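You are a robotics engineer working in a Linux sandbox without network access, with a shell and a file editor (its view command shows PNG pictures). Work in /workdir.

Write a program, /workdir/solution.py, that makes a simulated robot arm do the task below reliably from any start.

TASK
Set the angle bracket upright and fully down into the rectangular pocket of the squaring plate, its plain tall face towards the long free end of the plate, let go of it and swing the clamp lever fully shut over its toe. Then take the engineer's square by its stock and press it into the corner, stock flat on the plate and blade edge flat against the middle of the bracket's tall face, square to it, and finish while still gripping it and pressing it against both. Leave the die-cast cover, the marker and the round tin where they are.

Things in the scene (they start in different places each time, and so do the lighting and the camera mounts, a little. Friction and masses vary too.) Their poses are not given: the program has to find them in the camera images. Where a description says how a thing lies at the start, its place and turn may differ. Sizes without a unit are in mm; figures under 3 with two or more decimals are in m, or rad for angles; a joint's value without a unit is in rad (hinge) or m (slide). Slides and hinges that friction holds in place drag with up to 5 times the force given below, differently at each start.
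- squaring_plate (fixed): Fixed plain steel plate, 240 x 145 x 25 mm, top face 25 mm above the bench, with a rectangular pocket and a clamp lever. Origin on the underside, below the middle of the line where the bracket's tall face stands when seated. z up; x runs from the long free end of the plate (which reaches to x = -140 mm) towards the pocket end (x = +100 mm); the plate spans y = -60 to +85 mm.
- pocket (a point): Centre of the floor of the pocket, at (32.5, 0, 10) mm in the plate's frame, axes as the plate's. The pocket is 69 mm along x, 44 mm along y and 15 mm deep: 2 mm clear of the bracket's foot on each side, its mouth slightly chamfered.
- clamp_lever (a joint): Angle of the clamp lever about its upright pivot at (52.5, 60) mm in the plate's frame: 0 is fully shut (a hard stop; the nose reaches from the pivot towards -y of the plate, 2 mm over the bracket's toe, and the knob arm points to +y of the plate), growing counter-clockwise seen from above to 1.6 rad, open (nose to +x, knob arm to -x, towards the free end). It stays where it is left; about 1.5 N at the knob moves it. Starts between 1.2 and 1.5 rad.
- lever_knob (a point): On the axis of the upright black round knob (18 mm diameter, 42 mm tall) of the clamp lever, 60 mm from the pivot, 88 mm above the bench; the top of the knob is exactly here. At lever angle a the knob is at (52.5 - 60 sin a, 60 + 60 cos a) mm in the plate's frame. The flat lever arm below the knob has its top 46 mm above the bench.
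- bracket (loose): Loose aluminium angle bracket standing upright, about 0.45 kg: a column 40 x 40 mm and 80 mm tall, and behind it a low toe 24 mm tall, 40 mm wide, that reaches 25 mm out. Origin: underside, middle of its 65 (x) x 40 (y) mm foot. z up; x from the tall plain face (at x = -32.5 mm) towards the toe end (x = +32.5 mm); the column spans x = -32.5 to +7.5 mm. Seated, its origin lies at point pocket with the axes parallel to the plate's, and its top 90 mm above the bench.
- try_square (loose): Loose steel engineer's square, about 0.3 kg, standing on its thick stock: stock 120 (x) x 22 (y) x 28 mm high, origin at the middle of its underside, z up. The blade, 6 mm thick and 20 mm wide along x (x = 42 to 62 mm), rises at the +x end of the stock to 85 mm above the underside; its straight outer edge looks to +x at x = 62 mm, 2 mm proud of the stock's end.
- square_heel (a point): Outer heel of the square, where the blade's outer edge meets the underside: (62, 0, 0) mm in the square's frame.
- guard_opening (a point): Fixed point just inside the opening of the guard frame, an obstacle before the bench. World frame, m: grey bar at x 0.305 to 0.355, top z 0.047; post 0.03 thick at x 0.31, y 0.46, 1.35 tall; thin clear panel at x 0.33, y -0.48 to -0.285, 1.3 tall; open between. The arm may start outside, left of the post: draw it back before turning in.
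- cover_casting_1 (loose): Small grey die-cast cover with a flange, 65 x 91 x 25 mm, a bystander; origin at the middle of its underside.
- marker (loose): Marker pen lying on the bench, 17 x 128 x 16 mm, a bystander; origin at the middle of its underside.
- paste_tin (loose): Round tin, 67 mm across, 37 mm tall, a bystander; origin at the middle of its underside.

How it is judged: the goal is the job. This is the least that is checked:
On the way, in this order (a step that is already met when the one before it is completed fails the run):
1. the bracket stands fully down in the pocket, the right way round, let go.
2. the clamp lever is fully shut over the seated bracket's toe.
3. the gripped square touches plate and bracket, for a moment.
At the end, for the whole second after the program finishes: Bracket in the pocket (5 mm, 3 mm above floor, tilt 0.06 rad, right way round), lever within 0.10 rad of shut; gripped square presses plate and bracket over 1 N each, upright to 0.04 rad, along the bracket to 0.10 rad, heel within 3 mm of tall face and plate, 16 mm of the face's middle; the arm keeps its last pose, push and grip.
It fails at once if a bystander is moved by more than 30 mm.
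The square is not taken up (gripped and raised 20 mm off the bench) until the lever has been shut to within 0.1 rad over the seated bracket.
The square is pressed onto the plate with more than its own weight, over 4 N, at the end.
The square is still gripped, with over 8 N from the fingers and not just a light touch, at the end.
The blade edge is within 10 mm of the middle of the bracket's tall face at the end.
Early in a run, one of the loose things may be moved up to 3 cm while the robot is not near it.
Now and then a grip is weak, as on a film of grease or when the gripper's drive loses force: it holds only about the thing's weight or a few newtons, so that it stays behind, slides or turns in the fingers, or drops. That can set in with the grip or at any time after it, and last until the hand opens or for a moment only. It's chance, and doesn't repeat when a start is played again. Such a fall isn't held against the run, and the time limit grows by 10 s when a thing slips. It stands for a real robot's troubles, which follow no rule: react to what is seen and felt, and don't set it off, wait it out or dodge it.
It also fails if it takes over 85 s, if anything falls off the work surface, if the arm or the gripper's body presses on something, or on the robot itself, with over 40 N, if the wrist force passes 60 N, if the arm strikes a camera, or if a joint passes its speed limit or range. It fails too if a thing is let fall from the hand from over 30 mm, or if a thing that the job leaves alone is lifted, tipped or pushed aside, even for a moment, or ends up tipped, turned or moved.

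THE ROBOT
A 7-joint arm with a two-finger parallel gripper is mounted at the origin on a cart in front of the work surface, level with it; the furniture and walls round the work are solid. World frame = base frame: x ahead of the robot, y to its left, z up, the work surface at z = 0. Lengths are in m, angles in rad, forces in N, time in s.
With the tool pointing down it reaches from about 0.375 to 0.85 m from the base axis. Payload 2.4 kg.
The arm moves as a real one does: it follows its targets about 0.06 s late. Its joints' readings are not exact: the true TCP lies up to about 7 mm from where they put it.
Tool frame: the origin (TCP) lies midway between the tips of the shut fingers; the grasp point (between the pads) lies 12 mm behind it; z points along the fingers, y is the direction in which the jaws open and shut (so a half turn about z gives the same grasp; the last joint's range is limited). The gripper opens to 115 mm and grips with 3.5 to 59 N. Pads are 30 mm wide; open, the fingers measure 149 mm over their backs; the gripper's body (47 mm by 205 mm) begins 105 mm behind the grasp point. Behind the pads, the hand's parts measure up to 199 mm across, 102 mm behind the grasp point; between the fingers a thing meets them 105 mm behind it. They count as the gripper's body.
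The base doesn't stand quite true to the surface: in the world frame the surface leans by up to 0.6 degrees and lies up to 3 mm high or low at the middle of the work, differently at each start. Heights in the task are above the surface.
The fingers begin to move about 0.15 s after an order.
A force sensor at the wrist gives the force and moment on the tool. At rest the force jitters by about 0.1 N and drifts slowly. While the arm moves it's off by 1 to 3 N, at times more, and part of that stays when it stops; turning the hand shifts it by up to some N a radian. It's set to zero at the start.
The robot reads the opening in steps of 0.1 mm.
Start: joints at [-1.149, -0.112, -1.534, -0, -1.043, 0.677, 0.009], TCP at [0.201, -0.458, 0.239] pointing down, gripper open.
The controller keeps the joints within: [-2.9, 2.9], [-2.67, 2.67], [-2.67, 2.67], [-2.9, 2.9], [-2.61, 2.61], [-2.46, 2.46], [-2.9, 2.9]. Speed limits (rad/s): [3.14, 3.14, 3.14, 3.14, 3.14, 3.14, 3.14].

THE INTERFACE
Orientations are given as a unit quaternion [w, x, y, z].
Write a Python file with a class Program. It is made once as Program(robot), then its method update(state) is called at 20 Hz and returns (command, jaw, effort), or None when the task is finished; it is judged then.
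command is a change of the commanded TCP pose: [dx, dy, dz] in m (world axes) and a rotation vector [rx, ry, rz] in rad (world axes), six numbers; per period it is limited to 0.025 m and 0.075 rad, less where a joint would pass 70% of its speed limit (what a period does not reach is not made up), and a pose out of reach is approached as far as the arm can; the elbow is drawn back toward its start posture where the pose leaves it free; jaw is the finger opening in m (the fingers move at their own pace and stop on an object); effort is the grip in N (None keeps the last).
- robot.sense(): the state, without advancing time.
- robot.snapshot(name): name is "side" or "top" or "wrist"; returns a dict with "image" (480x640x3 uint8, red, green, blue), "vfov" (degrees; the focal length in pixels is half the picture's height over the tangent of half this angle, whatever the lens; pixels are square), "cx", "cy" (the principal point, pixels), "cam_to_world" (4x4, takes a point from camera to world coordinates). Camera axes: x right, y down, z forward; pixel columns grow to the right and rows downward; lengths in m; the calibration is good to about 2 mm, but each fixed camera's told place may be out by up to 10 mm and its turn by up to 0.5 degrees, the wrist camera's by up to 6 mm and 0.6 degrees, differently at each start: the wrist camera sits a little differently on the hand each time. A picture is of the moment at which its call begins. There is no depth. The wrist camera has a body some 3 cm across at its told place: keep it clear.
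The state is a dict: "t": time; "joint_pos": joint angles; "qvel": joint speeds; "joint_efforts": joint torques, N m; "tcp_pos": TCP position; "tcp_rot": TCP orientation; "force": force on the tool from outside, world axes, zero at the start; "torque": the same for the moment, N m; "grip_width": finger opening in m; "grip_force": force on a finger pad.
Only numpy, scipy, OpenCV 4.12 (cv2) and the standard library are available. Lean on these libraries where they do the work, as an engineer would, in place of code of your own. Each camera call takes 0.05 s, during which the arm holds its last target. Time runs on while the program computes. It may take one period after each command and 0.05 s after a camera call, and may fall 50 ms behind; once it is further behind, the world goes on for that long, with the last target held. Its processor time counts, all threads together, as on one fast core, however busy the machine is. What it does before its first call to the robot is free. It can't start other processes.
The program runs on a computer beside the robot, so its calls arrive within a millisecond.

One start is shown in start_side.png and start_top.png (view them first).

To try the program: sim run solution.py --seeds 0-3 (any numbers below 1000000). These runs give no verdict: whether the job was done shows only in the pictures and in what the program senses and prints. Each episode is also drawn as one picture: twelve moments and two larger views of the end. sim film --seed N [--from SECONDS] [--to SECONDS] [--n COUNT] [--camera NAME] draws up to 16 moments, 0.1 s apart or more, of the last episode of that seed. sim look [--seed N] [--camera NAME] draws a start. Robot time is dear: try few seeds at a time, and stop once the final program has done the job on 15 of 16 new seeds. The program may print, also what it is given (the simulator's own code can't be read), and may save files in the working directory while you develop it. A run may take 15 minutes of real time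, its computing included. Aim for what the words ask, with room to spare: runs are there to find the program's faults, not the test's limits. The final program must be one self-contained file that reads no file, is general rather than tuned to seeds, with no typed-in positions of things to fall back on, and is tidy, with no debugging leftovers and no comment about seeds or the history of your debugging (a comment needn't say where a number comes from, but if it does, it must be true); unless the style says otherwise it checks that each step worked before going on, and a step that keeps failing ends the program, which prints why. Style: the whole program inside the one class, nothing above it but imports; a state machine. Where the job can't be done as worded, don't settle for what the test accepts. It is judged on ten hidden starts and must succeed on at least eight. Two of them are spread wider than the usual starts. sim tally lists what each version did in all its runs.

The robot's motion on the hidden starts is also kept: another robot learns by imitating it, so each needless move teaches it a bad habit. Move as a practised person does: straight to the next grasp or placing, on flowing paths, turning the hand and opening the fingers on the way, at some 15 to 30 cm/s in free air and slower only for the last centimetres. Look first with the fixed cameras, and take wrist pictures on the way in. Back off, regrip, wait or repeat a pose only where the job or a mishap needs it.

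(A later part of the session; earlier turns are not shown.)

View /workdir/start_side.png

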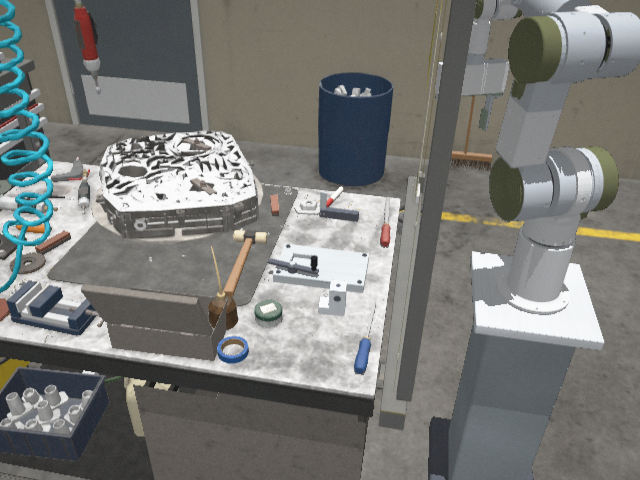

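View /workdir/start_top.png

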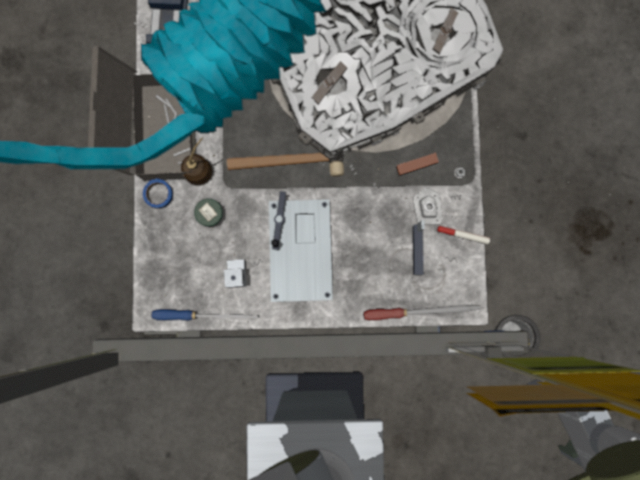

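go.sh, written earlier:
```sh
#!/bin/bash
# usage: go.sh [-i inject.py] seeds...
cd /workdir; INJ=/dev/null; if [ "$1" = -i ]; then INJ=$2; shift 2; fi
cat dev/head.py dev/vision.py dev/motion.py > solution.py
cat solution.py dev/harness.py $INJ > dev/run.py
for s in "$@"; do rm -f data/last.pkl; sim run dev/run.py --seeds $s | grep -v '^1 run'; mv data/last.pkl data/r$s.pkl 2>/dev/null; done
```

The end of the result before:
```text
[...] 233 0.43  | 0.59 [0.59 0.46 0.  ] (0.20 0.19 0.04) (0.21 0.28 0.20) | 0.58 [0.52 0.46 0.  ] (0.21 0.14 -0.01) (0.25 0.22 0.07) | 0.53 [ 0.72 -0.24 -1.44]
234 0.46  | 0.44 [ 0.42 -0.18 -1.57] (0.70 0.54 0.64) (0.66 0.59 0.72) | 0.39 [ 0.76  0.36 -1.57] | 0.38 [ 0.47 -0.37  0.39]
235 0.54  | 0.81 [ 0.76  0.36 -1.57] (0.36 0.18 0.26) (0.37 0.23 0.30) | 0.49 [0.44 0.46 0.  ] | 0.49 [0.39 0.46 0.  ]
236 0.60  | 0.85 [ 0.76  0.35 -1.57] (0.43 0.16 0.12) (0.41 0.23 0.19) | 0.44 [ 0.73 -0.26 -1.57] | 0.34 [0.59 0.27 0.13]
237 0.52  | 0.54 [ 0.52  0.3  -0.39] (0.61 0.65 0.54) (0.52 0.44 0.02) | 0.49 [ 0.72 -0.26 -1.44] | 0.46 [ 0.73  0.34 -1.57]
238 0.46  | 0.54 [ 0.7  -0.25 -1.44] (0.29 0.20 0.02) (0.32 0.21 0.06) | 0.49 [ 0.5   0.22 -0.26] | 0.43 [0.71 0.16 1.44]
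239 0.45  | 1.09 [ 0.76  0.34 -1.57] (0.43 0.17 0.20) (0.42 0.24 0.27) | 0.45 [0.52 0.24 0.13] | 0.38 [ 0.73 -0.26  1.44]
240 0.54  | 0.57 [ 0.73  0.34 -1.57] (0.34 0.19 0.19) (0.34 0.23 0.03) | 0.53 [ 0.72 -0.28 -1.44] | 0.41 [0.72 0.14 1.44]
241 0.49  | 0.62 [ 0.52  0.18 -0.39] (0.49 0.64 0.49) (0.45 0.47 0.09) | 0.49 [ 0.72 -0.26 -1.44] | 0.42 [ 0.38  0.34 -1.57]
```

```bash
cd /workdir && cat dev/head.py dev/vision.py
```

```bash
cd /workdir && cat dev/motion.py
```

```bash
cd /workdir && cat dev/t3.py dev/t4.py dev/go.sh dev/harness.py dev/show.py; ls dev data pics; sim tally
```

```text
import cv2
import numpy as np
from scipy.spatial.transform import Rotation


class Program:
    """Seats the bracket, shuts the clamp lever and presses the square into the corner.

    A state machine: each state is a generator method that yields one command per period and
    returns the name of the next state. Poses are 4x4 matrices. The "hand" frame sits at the TCP
    with z up the fingers, y across the jaws and x towards the wrist camera.
    """

    # Geometry, in m, each in the frame of its own part.
    TOOL_TO_HAND = np.diag([-1.0, 1.0, -1.0])
    PLATE_TOP = 0.025
    POCKET = (0.0325, 0.0, 0.010)
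    PIVOT = (0.0525, 0.060, 0.0)
    KNOB_RADIUS = 0.060
    BOLTS = ((0.088, -0.048, 0.029), (0.088, 0.073, 0.029), (-0.128, 0.073, 0.029), (-0.128, -0.048, 0.029))
    BORE = (-0.0125, 0.0, 0.080)
    HEEL = 0.062
    PAD = (0.0142, 0.009, 0.0613)  # half width, thickness, length
    # The guard's panel and post seen from above, and the arm's wrist housings and forearm as boxes
    # ((behind, right), (ahead, left)) about the wrist, which is WRIST above the TCP.
    GUARD = np.array([(0.33, y) for y in np.linspace(-0.285, -0.48, 14)] + [(0.31, 0.445)])
    ARM = np.array([((-0.04, -0.12), (0.04, 0.04)), ((-0.115, -0.10), (0.0, 0.075)), ((-0.5, -0.035), (0.0, 0.035))])
    WRIST = 0.37
    WORK_AREA = ((0.38, 0.76), (-0.46, 0.46))
    # Per loose part: where the fingertips go, half its footprint, the jaw opening and the height above
    # the grasp on approach, and how far (back, up) from the plate's corner and top touch takes over.
    PARTS = {
        "bracket": {"grasp": (-0.0115, 0.0, 0.043), "half": (0.0325, 0.020), "opening": 0.064, "hover": 0.080,
                    "standoff": (0.0, 0.007)},
        "square": {"grasp": (0.004, 0.0, 0.010), "half": (0.062, 0.011), "opening": 0.042, "hover": 0.102,
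                   "standoff": (0.005, 0.006)},
    }

    # Motion, in m, rad, s and N.
    PERIOD = 0.05
    FAST, BRISK, SINK, SLOW = 0.28, 0.18, 0.15, 0.08
    TURN_RATE = 1.25
    SMOOTHING = np.array([1, 2, 2, 2, 2, 2, 1]) / 12  # spans one period of the arm's sway, so as not to start it
    CARRY_HEIGHT = 0.052
    CLEAR_HEIGHT = 0.106  # fingertips over the knob and the seated bracket
    KNOB_OPENING = 0.032
    GRIP = 45.0
    BLUR_LAG = 0.010  # a picture taken on the move shows the scene about this much earlier
    MATCH = 0.4  # share of a model's edges that must be found for it to count as seen
    TRIES = 4

    def __init__(self, robot):
        cv2.setNumThreads(1)
        self.robot = robot
        self.models = self._build_models()
        self.states = {
            "look": self._look, "reach": self._reach, "sink": self._sink, "grip": self._grip,
            "carry": self._carry, "align": self._align, "seat": self._seat, "release": self._release,
            "swing": self._swing, "press": self._press, "set_down": self._set_down, "recover": self._recover,
        }
        self.state, self.steps = "look", None
        self.failures = {}
        self.part = "bracket"  # the loose part being dealt with
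        self.poses = {}  # world poses of the plate and the parts
        self.plate_seen = False  # by the wrist camera
        self.lever = None  # lever angle
        self.lean = np.eye(4)  # tilt of the hand against the part it takes
        self.held = None  # pose of the gripped part in the hand frame
        self.taken_at = None  # hand coordinates at which it was gripped
        self.mount = None  # pose of the wrist camera in the hand frame
        self.told_to_true = None  # correction of the wrist camera's told pose
        self.lens = None  # focal length and principal point of the wrist camera
        self.jaw = None
        self.route = []  # (hand coordinates, speed) still to be passed
        self.trail = self.aims = self.sent = None
        self.trim = np.zeros(6)
        self.forces, self.readings = [], []

    def update(self, state):
        self._read(state)
        if self.state in ("carry", "align"):
            self._watch_grip()
        while self.state is not None:
            self.steps = self.steps or self.states[self.state]()
            try:
                return next(self.steps), self.jaw, self.GRIP
            except StopIteration as finished:
                self.state, self.steps = finished.value, None
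        return None

    def _read(self, state):
        self.now, self.width, self.squeeze = state["t"], state["grip_width"], state["grip_force"]
        self.forces = self.forces[-11:] + [np.array(state["force"])]
        self.hand = np.eye(4)
        self.hand[:3, :3] = Rotation.from_quat(np.roll(state["tcp_rot"], -1)).as_matrix() @ self.TOOL_TO_HAND
        self.hand[:3, 3] = state["tcp_pos"]
        self.readings = self.readings[-1:] + [(self.now, self._coordinates(self.hand))]
        if self.sent is None:
            self.sent, self.jaw = self.readings[-1][1], self.width
            self.trail, self.aims = [self.sent] * len(self.SMOOTHING), [self.sent] * 3

    def _watch_grip(self):
        """Breaks off a carry if the part is lost, or if the grip weakens while it can still be put back."""
        if not self._holding():
            self.state, self.steps = self._retry(f"the {self.part} slipped out of the fingers", "recover"), None
        elif not self._squeezing() and self._distance(self.taken_at) < 0.015:
            self.state, self.steps = self._retry(f"the grip on the {self.part} is weak", "set_down"), None
        else:
            self.poses[self.part] = self.hand @ self.held

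    def _stop(self, reason):
        print(f"Stopped at {self.now:.1f} s: {reason}")

    def _retry(self, reason, state):
        """Counts a mishap and names the state to go on with, or stops if it keeps happening."""
        self.failures[reason] = self.failures.get(reason, 0) + 1
        if self.failures[reason] >= self.TRIES:
            return self._stop(f"{reason}, {self.TRIES} times")
        print(f"{self.now:.1f} s: {reason}, trying again")
        return state

    # ------------------------------------------------------------------ geometry

    @staticmethod
    def _frame(position=(0.0, 0.0, 0.0), yaw=0.0, pitch=0.0, roll=0.0):
        pose = np.eye(4)
        pose[:3, :3] = Rotation.from_euler("ZYX", [yaw, pitch, roll]).as_matrix()
        pose[:3, 3] = position
        return pose

    @staticmethod
    def _apply(pose, points):
        return np.asarray(points) @ pose[:3, :3].T + pose[:3, 3]

    @staticmethod
    def _yaw(pose):
        return np.arctan2(pose[1, 0], pose[0, 0])

    @staticmethod
    def _tilt(pose):
        return np.arccos(min(pose[2, 2], 1.0))

    @staticmethod
    def _wrap(angle):
        return (angle + np.pi) % (2 * np.pi) - np.pi

    def _level(self, pose, pivot=(0.0, 0.0, 0.0)):
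        """The pose without its tilt, where that is too slight to tell from measuring error."""
        if self._tilt(pose) > 0.025:
            return pose
        return self._frame(self._apply(pose, pivot), self._yaw(pose)) @ self._frame(-np.array(pivot))

    def _hinge(self, angle=0.0):
        return self.poses["plate"] @ self._frame(self.PIVOT, angle)

    def _seated(self):
        return self.poses["plate"] @ self._frame(self.POCKET)

    # ------------------------------------------------------------------ edge models

    @staticmethod
    def _model(lines, circles=(), solids=(), step=0.004):
        """Edge points and their directions; `solids` are boxes that hide the edges behind them."""
        points, directions = [], []
        for a, b in np.array(lines, float):
            length = np.linalg.norm(b - a)
            count = max(int(length / step), 1)
            points += [a + (b - a) * (i + 0.5) / count for i in range(count)]
            directions += [(b - a) / length] * count
        for centre, radius in circles:
            for angle in np.arange(12) * np.pi / 6:
                points.append(centre + radius * np.array([np.cos(angle), np.sin(angle), 0]))
                directions.append(np.array([-np.sin(angle), np.cos(angle), 0]))
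        return {"points": np.array(points), "directions": np.array(directions),
                "solids": np.array(solids, float).reshape(-1, 2, 3)}

    @staticmethod
    def _loop(corners):
        return list(zip(corners, corners[1:] + corners[:1]))

    def _rectangle(self, x0, x1, y0, y1, z):
        return self._loop([(x0, y0, z), (x1, y0, z), (x1, y1, z), (x0, y1, z)])

    def _prism(self, profile, half_width):
        """Edges of an (x, z) profile extruded along y."""
        near, far = ([(x, y, z) for x, z in profile] for y in (-half_width, half_width))
        return self._loop(near) + self._loop(far) + list(zip(near, far))

    def _build_models(self):
        plate = self._model(
            [line for z in (0, self.PLATE_TOP) for line in self._rectangle(-0.140, 0.100, -0.060, 0.085, z)]
            + self._rectangle(-0.002, 0.067, -0.022, 0.022, 0.023),
            [(bolt, 0.0065) for bolt in self.BOLTS] + [((*self.PIVOT[:2], 0.052), 0.008)],
            [((-0.140, -0.060, 0), (0.100, 0.085, 0.023))], step=0.008)
        lever = self._model(
            [((x, a, 0.041), (x, b, 0.041)) for x in (-0.008, 0.008) for a, b in ((-0.064, -0.016), (0.016, 0.050))],
            [((0.0, self.KNOB_RADIUS, 0.088), 0.005)])
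        bracket = self._model(
            self._prism([(-0.0325, 0), (0.0325, 0), (0.0325, 0.024), (0.0075, 0.024), (0.0075, 0.080),
                         (-0.0325, 0.080)], 0.020),
            [(self.BORE, 0.006)],
            [((-0.0325, -0.020, 0), (0.0075, 0.020, 0.080)), ((-0.0325, -0.020, 0), (0.0325, 0.020, 0.024))])
        square = self._model(
            self._prism([(-0.060, 0), (0.060, 0), (0.060, 0.028), (-0.060, 0.028)], 0.011)
            + self._prism([(0.042, 0.028), (0.062, 0.028), (0.062, 0.085), (0.042, 0.085)], 0.003),
            solids=[((-0.060, -0.011, 0), (0.060, 0.011, 0.028)), ((0.042, -0.003, 0), (0.062, 0.003, 0.085))],
            step=0.005)
        return {"plate": plate, "lever": lever, "bracket": bracket, "square": square}

    def _pad_model(self, opening):
        """The outline of the wide open pads as the wrist camera sees them, in the hand frame."""
        half, thick, length = self.PAD
        lines = []
        for side in (-1, 1):
            inner, outer = side * opening / 2, side * (opening / 2 + thick)
            lines += self._loop([(half, inner, 0), (half, outer, 0), (half, outer, length), (-half, outer, length),
                                 (-half, inner, length), (-half, inner, 0)])[:-1]
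            lines += [((x, inner, z), (x, outer, z)) for x, z in ((half, 0), (half, 0), (half, length), (-half, length))]
        return self._model(lines, step=0.002)

    # ------------------------------------------------------------------ pictures

    def _view(self, shot, camera):
        """A picture prepared for edge work: log brightness and log greenness, so shade matters little."""
        log = cv2.LUT(shot["image"], np.log(np.arange(256, dtype=np.float32) + 12))
        feature = cv2.transform(log, np.array([[0.33, 0.34, 0.33], [-1.0, 2.0, -1.0]], np.float32))
        return {"feature": cv2.GaussianBlur(feature, (0, 0), 0.7), "camera": camera,
                "focal": len(log) / 2 / np.tan(np.radians(shot["vfov"]) / 2),
                "centre": np.array([shot["cx"], shot["cy"]]), "clear": np.ones(log.shape[:2], np.uint8)}

    def _pixels(self, view, points):
        local = self._apply(np.linalg.inv(view["camera"]), points)
        return view["centre"] + view["focal"] * local[..., :2] / np.maximum(local[..., 2:], 0.01)

    def _masked(self, view, pose, boxes):
        """The view with the given boxes blanked out."""
        clear = view["clear"].copy()
        for box in boxes:
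            corners = np.stack(np.meshgrid(*np.transpose(box)), -1).reshape(-1, 3)
            hull = cv2.convexHull(self._pixels(view, self._apply(pose, corners)).astype(np.int32))
            cv2.fillConvexPoly(clear, hull, 0)
            cv2.polylines(clear, [hull], True, 0, 7)
        return {**view, "clear": clear}

    @staticmethod
    def _sample(image, pixels, interpolation=cv2.INTER_LINEAR):
        return cv2.remap(image, pixels.astype(np.float32), None, interpolation)

    def _outline(self, view, model, pose):
        """The model's edge points that face the camera: world points, pixels and image normals."""
        points = model["points"]
        ray = self._apply(np.linalg.inv(pose), view["camera"][:3, 3]) - points + 1e-9
        seen = np.ones(len(points), bool)
        for low, high in model["solids"]:
            a, b = (low + 0.0002 - points) / ray, (high - 0.0002 - points) / ray
            seen &= np.maximum(np.minimum(a, b).max(1), 0) > np.maximum(a, b).min(1)
        world = self._apply(pose, points[seen])
        pixels = self._pixels(view, world)
        along = self._pixels(view, world + 0.001 * model["directions"][seen] @ pose[:3, :3].T) - pixels
        along /= np.linalg.norm(along, axis=1, keepdims=True) + 1e-9
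        return world, pixels, along[:, ::-1] * [1, -1]

    def _edge_field(self, view, blur):
        """Edge direction at each pixel as a doubled-angle vector, of length near 1 on a clear edge."""
        key = ("field", blur)
        if key not in view:
            gx, gy = (cv2.Sobel(view["feature"], -1, *order, scale=1 / 8) for order in ((1, 0), (0, 1)))
            both = np.ones((1, 2), np.float32)
            xx, yy, xy = (cv2.transform(product, both) for product in (gx * gx, gy * gy, gx * gy))
            gain = view["clear"] / (xx + yy + np.float32(0.022 ** 2))
            view[key] = cv2.GaussianBlur(cv2.merge([(xx - yy) * gain, 2 * xy * gain]), (0, 0), blur)
        return view[key]

    def _scores(self, view, model, pose, shifts, blur):
        """How well the model's edges agree with the picture for each world shift of the pose."""
        world, _, normals = self._outline(view, model, pose)
        to_camera = np.linalg.inv(view["camera"])
        local = self._apply(to_camera, world).astype(np.float32)
        moved = (shifts @ to_camera[:3, :3].T).astype(np.float32)
        x, y, z = (moved[:, None, i] + local[None, :, i] for i in range(3))
        scale = np.float32(view["focal"]) / z
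        cx, cy = view["centre"].astype(np.float32)
        field = cv2.remap(self._edge_field(view, blur), x * scale + cx, y * scale + cy, cv2.INTER_NEAREST)
        doubled = np.c_[normals[:, 0] ** 2 - normals[:, 1] ** 2, 2 * normals[:, 0] * normals[:, 1]]
        return np.einsum("ij,j->i", field.reshape(len(shifts), -1), doubled.ravel().astype(np.float32)) / len(world)

    def _search(self, view, model, pose, radius, step, turns, blur, pivot=(0.0, 0.0, 0.0)):
        """Best (score, pose) on a grid of level shifts and of turns about `pivot`."""
        axis = np.arange(-round(radius / step), round(radius / step) + 1) * step
        shifts = np.stack(np.meshgrid(axis, axis, [0.0]), -1).reshape(-1, 3)
        shifts = shifts[np.linalg.norm(shifts, axis=1) <= radius + step / 2]
< truncated lines 292-331 >
...   motions += [np.cross(axis, arms) for axis in pose[:3, :3].T]
            jacobian = ((self._pixels(view, world + 1e-4 * np.array(motions)) - pixels) * normals).sum(2).T / 1e-4
            change = np.zeros(6)
            for width in np.geomspace(reach / 2, 0.9, 6):
                near = strength * np.exp(-0.5 * ((offsets - (jacobian @ change)[:, None]) / width) ** 2)
                weight = near / (near.sum(1, keepdims=True) + 0.15) / 2.0 ** 2
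                change = np.linalg.solve(jacobian.T * weight.sum(1) @ jacobian + stiffness,
                                         jacobian.T @ (weight * offsets).sum(1) - stiffness @ total)
            total += change
            match = near.max(1).mean()
            pose = pose @ self._frame(change[:3] + pivot, *change[:2:-1]) @ self._frame(-np.array(pivot))
        return pose, match

    # ------------------------------------------------------------------ finding things from the fixed cameras

    def _plan_view(self, view, height, cell=0.002):
        """Brightness of the work area as if seen from straight above, and each cell's world point."""
        (x0, x1), (y0, y1) = self.WORK_AREA
        grid = np.stack(np.meshgrid(np.arange(x0, x1, cell), np.arange(y0, y1, cell), [height]), -1)[:, :, 0]
        return self._sample(view["feature"], self._pixels(view, grid))[..., 0].copy(), grid

    @staticmethod
    def _peaks(response, count, spacing):
        rows, cols = np.nonzero(response == cv2.dilate(response, np.ones((spacing, spacing), np.uint8)))
        order = np.argsort(-response[rows, cols])[:count]
        return rows[order], cols[order]

    def _dark_spots(self, view, height, count):
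        """World points of the clearest bolt-sized dark spots, were they at the given height."""
        plan, grid = self._plan_view(view, height)
        plan = cv2.GaussianBlur(plan, (0, 0), 1.0)
        disc = cv2.getStructuringElement(cv2.MORPH_ELLIPSE, (11, 11))
        depth = cv2.morphologyEx(plan, cv2.MORPH_BLACKHAT, disc)
        response = cv2.GaussianBlur(depth, (0, 0), 1.0) - 1.5 * cv2.GaussianBlur(depth, (0, 0), 5.0)
        return grid[self._peaks(response, count, 7)]

    def _find_plate(self, top):
        """Tries pairs of dark spots as two of the plate's bolts and keeps the best outline."""
        bolts = np.array(self.BOLTS)
        spots = self._dark_spots(top, bolts[0, 2], 40)
        spans = spots[None] - spots[:, None]
        best = (-1.0, None)
        for first, second in ((0, 3), (1, 2), (3, 1), (2, 0)):
            span = bolts[second] - bolts[first]
            for i, j in np.argwhere(abs(np.linalg.norm(spans, axis=2) - np.linalg.norm(span)) < 0.006):
                yaw = np.arctan2(*spans[i, j, 1::-1]) - np.arctan2(*span[1::-1])
                pose = self._frame((spots[i] + spots[j]) / 2, yaw) @ self._frame(-bolts[[first, second]].mean(0))
                misses = np.linalg.norm(self._apply(pose, bolts)[:, None] - spots, axis=2).min(1)
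                if (misses < 0.007).sum() >= 3:
                    best = max(best, self._search(top, self.models["plate"], pose, 0.002, 0.002, [0], 0.7),
                               key=lambda entry: entry[0])
        if best[0] < 0.25:
            return None
        return self._fit(top, self.models["plate"], best[1], [0.005, 0.005, 0, 0, 0, 0.03], (2,))[0]

    def _find_lever(self, view, angles, blur):
        """Updates the lever angle from the picture; False if the lever isn't seen at any of `angles`."""
        score, pose = self._search(view, self.models["lever"], self._hinge(), 0.002, 0.001, angles, blur)
        if score > 0.15:
            self.lever = self._wrap(self._yaw(pose) - self._yaw(self.poses["plate"]))
        return score > 0.15

    def _confirm(self, top, side, name, guesses, pivot):
        """Of the (pose, turns) guesses, the pose that the top and side pictures support best."""
        model, best = self.models[name], (-1.0, None)
        for guess, turns in guesses:
            above, pose = self._search(top, model, guess, 0.004, 0.002, turns, 0.7, pivot)
            beside = self._search(side, model, pose, 0.009, 0.0015, [0], 0.7)[0]
            best = max(best, ((above + beside) / 2, pose), key=lambda entry: entry[0])
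        return best

    def _find_bracket(self, top, side):
        """Tries dark spots as the bore in the bracket's top."""
        model, bore = self.models["bracket"], np.array(self.BORE)
        spots = self._dark_spots(top, bore[2], 30)
        turns = np.arange(-np.pi, np.pi, np.pi / 16)
        face = self._model(self._rectangle(-0.020, 0.020, -0.020, 0.020, 0), [((0, 0, 0), 0.006)])
        ranked = sorted((self._search(top, face, self._frame(spot), 0.002, 0.002, turns[:8], 0.7) for spot in spots),
                        key=lambda entry: -entry[0])
        guesses = [(pose @ self._frame(yaw=quarter * np.pi / 2) @ self._frame(-bore), (-0.1, 0, 0.1))
                   for _, pose in ranked[:4] for quarter in range(4)]
        return self._confirm(top, side, "bracket", guesses, bore)

    def _find_square(self, top, side):
        """Tries dark bars as the square's stock."""
        plan, grid = self._plan_view(top, 0.028, 0.004)
        yaws = np.arange(0, np.pi, np.pi / 24)
        across, along = np.mgrid[-20:21, -20:21] * 0.004
        responses = []
        for yaw in yaws:
            u, v = along * np.cos(yaw) + across * np.sin(yaw), across * np.cos(yaw) - along * np.sin(yaw)
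            bar = (abs(u) < 0.060) & (abs(v) < 0.010)
            rims = [(abs(u) < 0.060) & (abs(v - offset) < 0.004) for offset in (-0.021, 0.021)]
            responses.append(np.minimum(*(cv2.filter2D(plan, -1, rim / rim.sum() - bar / bar.sum()) for rim in rims)))
        off_lever = np.linalg.norm(grid[..., :2] - self._hinge()[:2, 3], axis=2) > 0.045
        rows, cols = self._peaks(np.max(responses, 0) * off_lever, 5, 13)
        guesses = []
        for row, col in zip(rows, cols):
            yaw = yaws[np.argmax([response[row, col] for response in responses])]
            rough = self._frame(grid[row, col] * [1, 1, 0], yaw)
            for end in (0, np.pi):
                pose = self._search(top, self.models["square"], rough @ self._frame(yaw=end), 0.016, 0.002,
                                    (-0.06, 0, 0.06), 0.7)[1]
                guesses.append((pose, (-0.03, 0, 0.03)))
        return self._confirm(top, side, "square", guesses, (0, 0, 0))

    def _survey(self):
        """Finds plate, lever and parts with the fixed cameras; returns the name of one that isn't seen."""
        shots = [self.robot.snapshot(name) for name in ("top", "side")]
        top, side = (self._view(shot, shot["cam_to_world"]) for shot in shots)
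        plate = self.poses["plate"] = self._find_plate(top)
        if plate is None:
            return "plate"
        if not self._find_lever(top, np.arange(0.9, 1.62, 0.02), 0.7):
            return "lever"
        seen = self._search(side, self.models["plate"], plate, 0.054, 0.003, [0], 0.7)[1]
        seen = self._fit(side, self.models["plate"], seen, [0.003, 0.003, 0, 0, 0, 0.01], (2,))[0]
        side["camera"] = plate @ np.linalg.inv(seen) @ side["camera"]  # now the two agree on the plate
        for name, find in (("bracket", self._find_bracket), ("square", self._find_square)):
            score, self.poses[name] = find(top, side)
            if score < 0.2:
                return name
        return None

    # ------------------------------------------------------------------ the wrist camera

    def _calibrate_wrist(self):
        """Finds how the wrist camera really sits on the hand, from the pads it sees."""
        shot = self.robot.snapshot("wrist")
        self._read(self.robot.sense())
        told = np.linalg.inv(self.hand) @ shot["cam_to_world"]
        view, pads = self._view(shot, told), self._pad_model(self.width)
        trials = [self._search(view, pads, self._frame((0, 0, z)), 0.010, 0.001, [0], 2.0)
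                  for z in np.arange(-0.006, 0.009, 0.002)]
        pose = max(trials, key=lambda entry: entry[0])[1]
        pose, match = self._fit(view, pads, pose, [0.004] * 3 + [0.007] * 3, (6, 4, 2), told[:3, 3])
        self.mount = np.linalg.inv(pose) @ told if match > 0.4 else told
        self.told_to_true = np.linalg.inv(told) @ self.mount
        self.lens = {"focal": view["focal"], "centre": view["centre"], "clear": view["clear"]}

    def _without_fingers(self, view):
        inner = self.width / 2
        boxes = [((-0.015, side * inner, 0), (0.015, side * (inner + 0.018), 0.125)) for side in (-1, 1)]
        return self._masked(view, view["hand"], boxes + [((-0.03, -0.1, 0.117), (0.0245, 0.1, 0.125))])

    def _wrist_view(self):
        shot = self.robot.snapshot("wrist")
        self.aims = self.aims[1:] + self.aims[-1:]
        (before, old), (now, new) = self.readings
        earlier = new - (new - old) * self.BLUR_LAG / (now - before)
        rewind = self._frame(earlier[:3], *earlier[3:]) @ np.linalg.inv(self.hand)
        view = self._view(shot, rewind @ shot["cam_to_world"] @ self.told_to_true)
        view["hand"] = view["camera"] @ np.linalg.inv(self.mount)
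        if self.part == "square":
            view = self._masked(view, self._seated(), self.models["bracket"]["solids"])
        return self._without_fingers(view)

    def _in_sight(self, name):
        """Share of the part's edges that a wrist picture would show now."""
        view = self._without_fingers({**self.lens, "camera": self.hand @ self.mount, "hand": self.hand})
        pixels = self._outline(view, self.models[name], self.poses[name])[1]
        return self._sample(view["clear"], pixels[None], cv2.INTER_NEAREST).mean()

    def _locate(self, view, name, pose, radius=0.0, turn=0.0, heights=(0.0,), tilt=0.006):
        """A thing's pose within `radius` and `turn` of the given one, at one of `heights` from it, and the match."""
        model, fits = self.models[name], []
        if radius:
            pose = self._search(view, model, pose, radius, 0.003, np.arange(-turn, turn + 0.01, 0.05), 2.5)[1]
        ray = self._apply(pose, model["points"].mean(0)) - view["camera"][:3, 3]
        for height in heights:
            start = self._frame(ray * height / ray[2]) @ pose
            start = self._search(view, model, start, 0.004, 0.001, (-0.025, 0, 0.025), 1.2)[1]
            fits.append(self._fit(view, model, start, [0.01, 0.01, 0.003, tilt, tilt, 0.05], (4, 3, 2)))
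        return max(fits, key=lambda entry: entry[1])

    def _see_part(self, view, turn):
        """Updates the part's pose from a wrist picture; False if it isn't seen near its old one."""
        old = self.poses[self.part]
        heights = (0.0,) if self.plate_seen else (-0.010, -0.005, 0.0, 0.005, 0.010)
        pose, match = self._locate(view, self.part, old, 0.054, turn, heights)
        if match > self.MATCH:
            self.poses[self.part] = self._level(pose)
            if not self.plate_seen:  # the first close look tells how high the bench lies
                self._move_plate(self._frame((0, 0, pose[2, 3] - old[2, 3])) @ self.poses["plate"])
        return match > self.MATCH

    def _see_plate(self, view):
        """Updates the plate's pose from a wrist picture in which the held bracket hides some of it."""
        view = self._masked(view, view["hand"] @ self.held, self.models["bracket"]["solids"])
        pose, match = self._locate(view, "plate", self.poses["plate"], 0.0 if self.plate_seen else 0.030,
                                   heights=(-0.004, 0.0, 0.004))
        if match > self.MATCH:
            self._move_plate(self._level(pose))
            self.plate_seen = True

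    def _move_plate(self, pose):
        """Corrects the plate's pose, and the square's with it: it was found relative to the plate."""
        self.poses["square"] = pose @ np.linalg.inv(self.poses["plate"]) @ self.poses["square"]
        self.poses["plate"] = pose

    def _see_hold(self, view):
        """Updates where the part sits in the hand; False if it isn't seen in a hold fit to work with."""
        model, grasp = self.models[self.part], self.PARTS[self.part]["grasp"]
        upright = view["hand"] @ self.lean.T

        def fit(pose):
            return self._fit(view, model, pose, [0.004, 0.001, 0.004, 0.005, 0.03, 0.01], (6, 4, 2), grasp)

        pose, match = fit(view["hand"] @ self.held)
        if match < self.MATCH + 0.25:  # it may have slid or turned between the pads
            slides = np.stack(np.meshgrid(np.arange(-0.016, 0.017, 0.002), [0], np.arange(-0.034, 0.011, 0.002)), -1)
            slides, trials = slides.reshape(-1, 3) @ upright[:3, :3].T, []
            for pitch in np.arange(-0.4, 0.41, 0.04):
                trial = upright @ self._frame(pitch=pitch) @ self._frame(-np.array(grasp))
                scores = self._scores(view, model, trial, slides, 2.5)
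                trial[:3, 3] += slides[scores.argmax()]
                trials.append((scores.max(), trial))
            fits = [fit(trial) for _, trial in sorted(trials, key=lambda entry: -entry[0])[:3]]
            moved, better = max(fits, key=lambda entry: entry[1])
            if better > match + 0.1:
                pose, match = moved, better
        if match > self.MATCH:
            self.held = self.lean.T @ self._level(np.linalg.inv(upright) @ pose, grasp)
        return match > self.MATCH

    def _find_fallen(self, view):
        """Looks widely for the part, standing or leaning on the bench or the plate; False if not seen."""
        model, last = self.models[self.part], self.poses[self.part]
        bench, middle = self.poses["plate"][2, 3], np.array([0, 0, 0.03])
        standing = [(height, 0, 0) for height in (0, self.POCKET[2], self.PLATE_TOP)]
        leaning = [(0.016, *lean) for lean in ((0.2, 0), (-0.2, 0), (0, 0.25), (0, -0.25))]
        best = (None, 0.0)
        for rests, turn, play, handicap in ((standing, 0.6, 0.002, 0), (leaning, 0.6, 0.02, 0.08),
                                            (standing, np.pi, 0.002, 0.04)):
            for height, pitch, roll in rests:
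                centre = middle + (*last[:2, 3], bench + height)
                trials = [self._search(view, model, self._frame(centre, yaw, pitch, roll) @ self._frame(-middle),
                                       0.075, 0.003, [0], 2.5) for yaw in self._yaw(last) + np.arange(-turn, turn, 0.1)]
                pose = max(trials, key=lambda entry: entry[0])[1]
                pose, match = self._fit(view, model, pose, [0.01, 0.01, min(play, 0.008), 4 * play, 4 * play, 0.1],
                                        (8, 6, 5, 4, 3, 2), middle)
                best = max(best, (pose, match - handicap), key=lambda entry: entry[1])
            if best[1] > self.MATCH + 0.15:
                break
        if best[1] > self.MATCH:
            self.poses[self.part] = self._level(best[0], middle)
        return best[1] > self.MATCH
```

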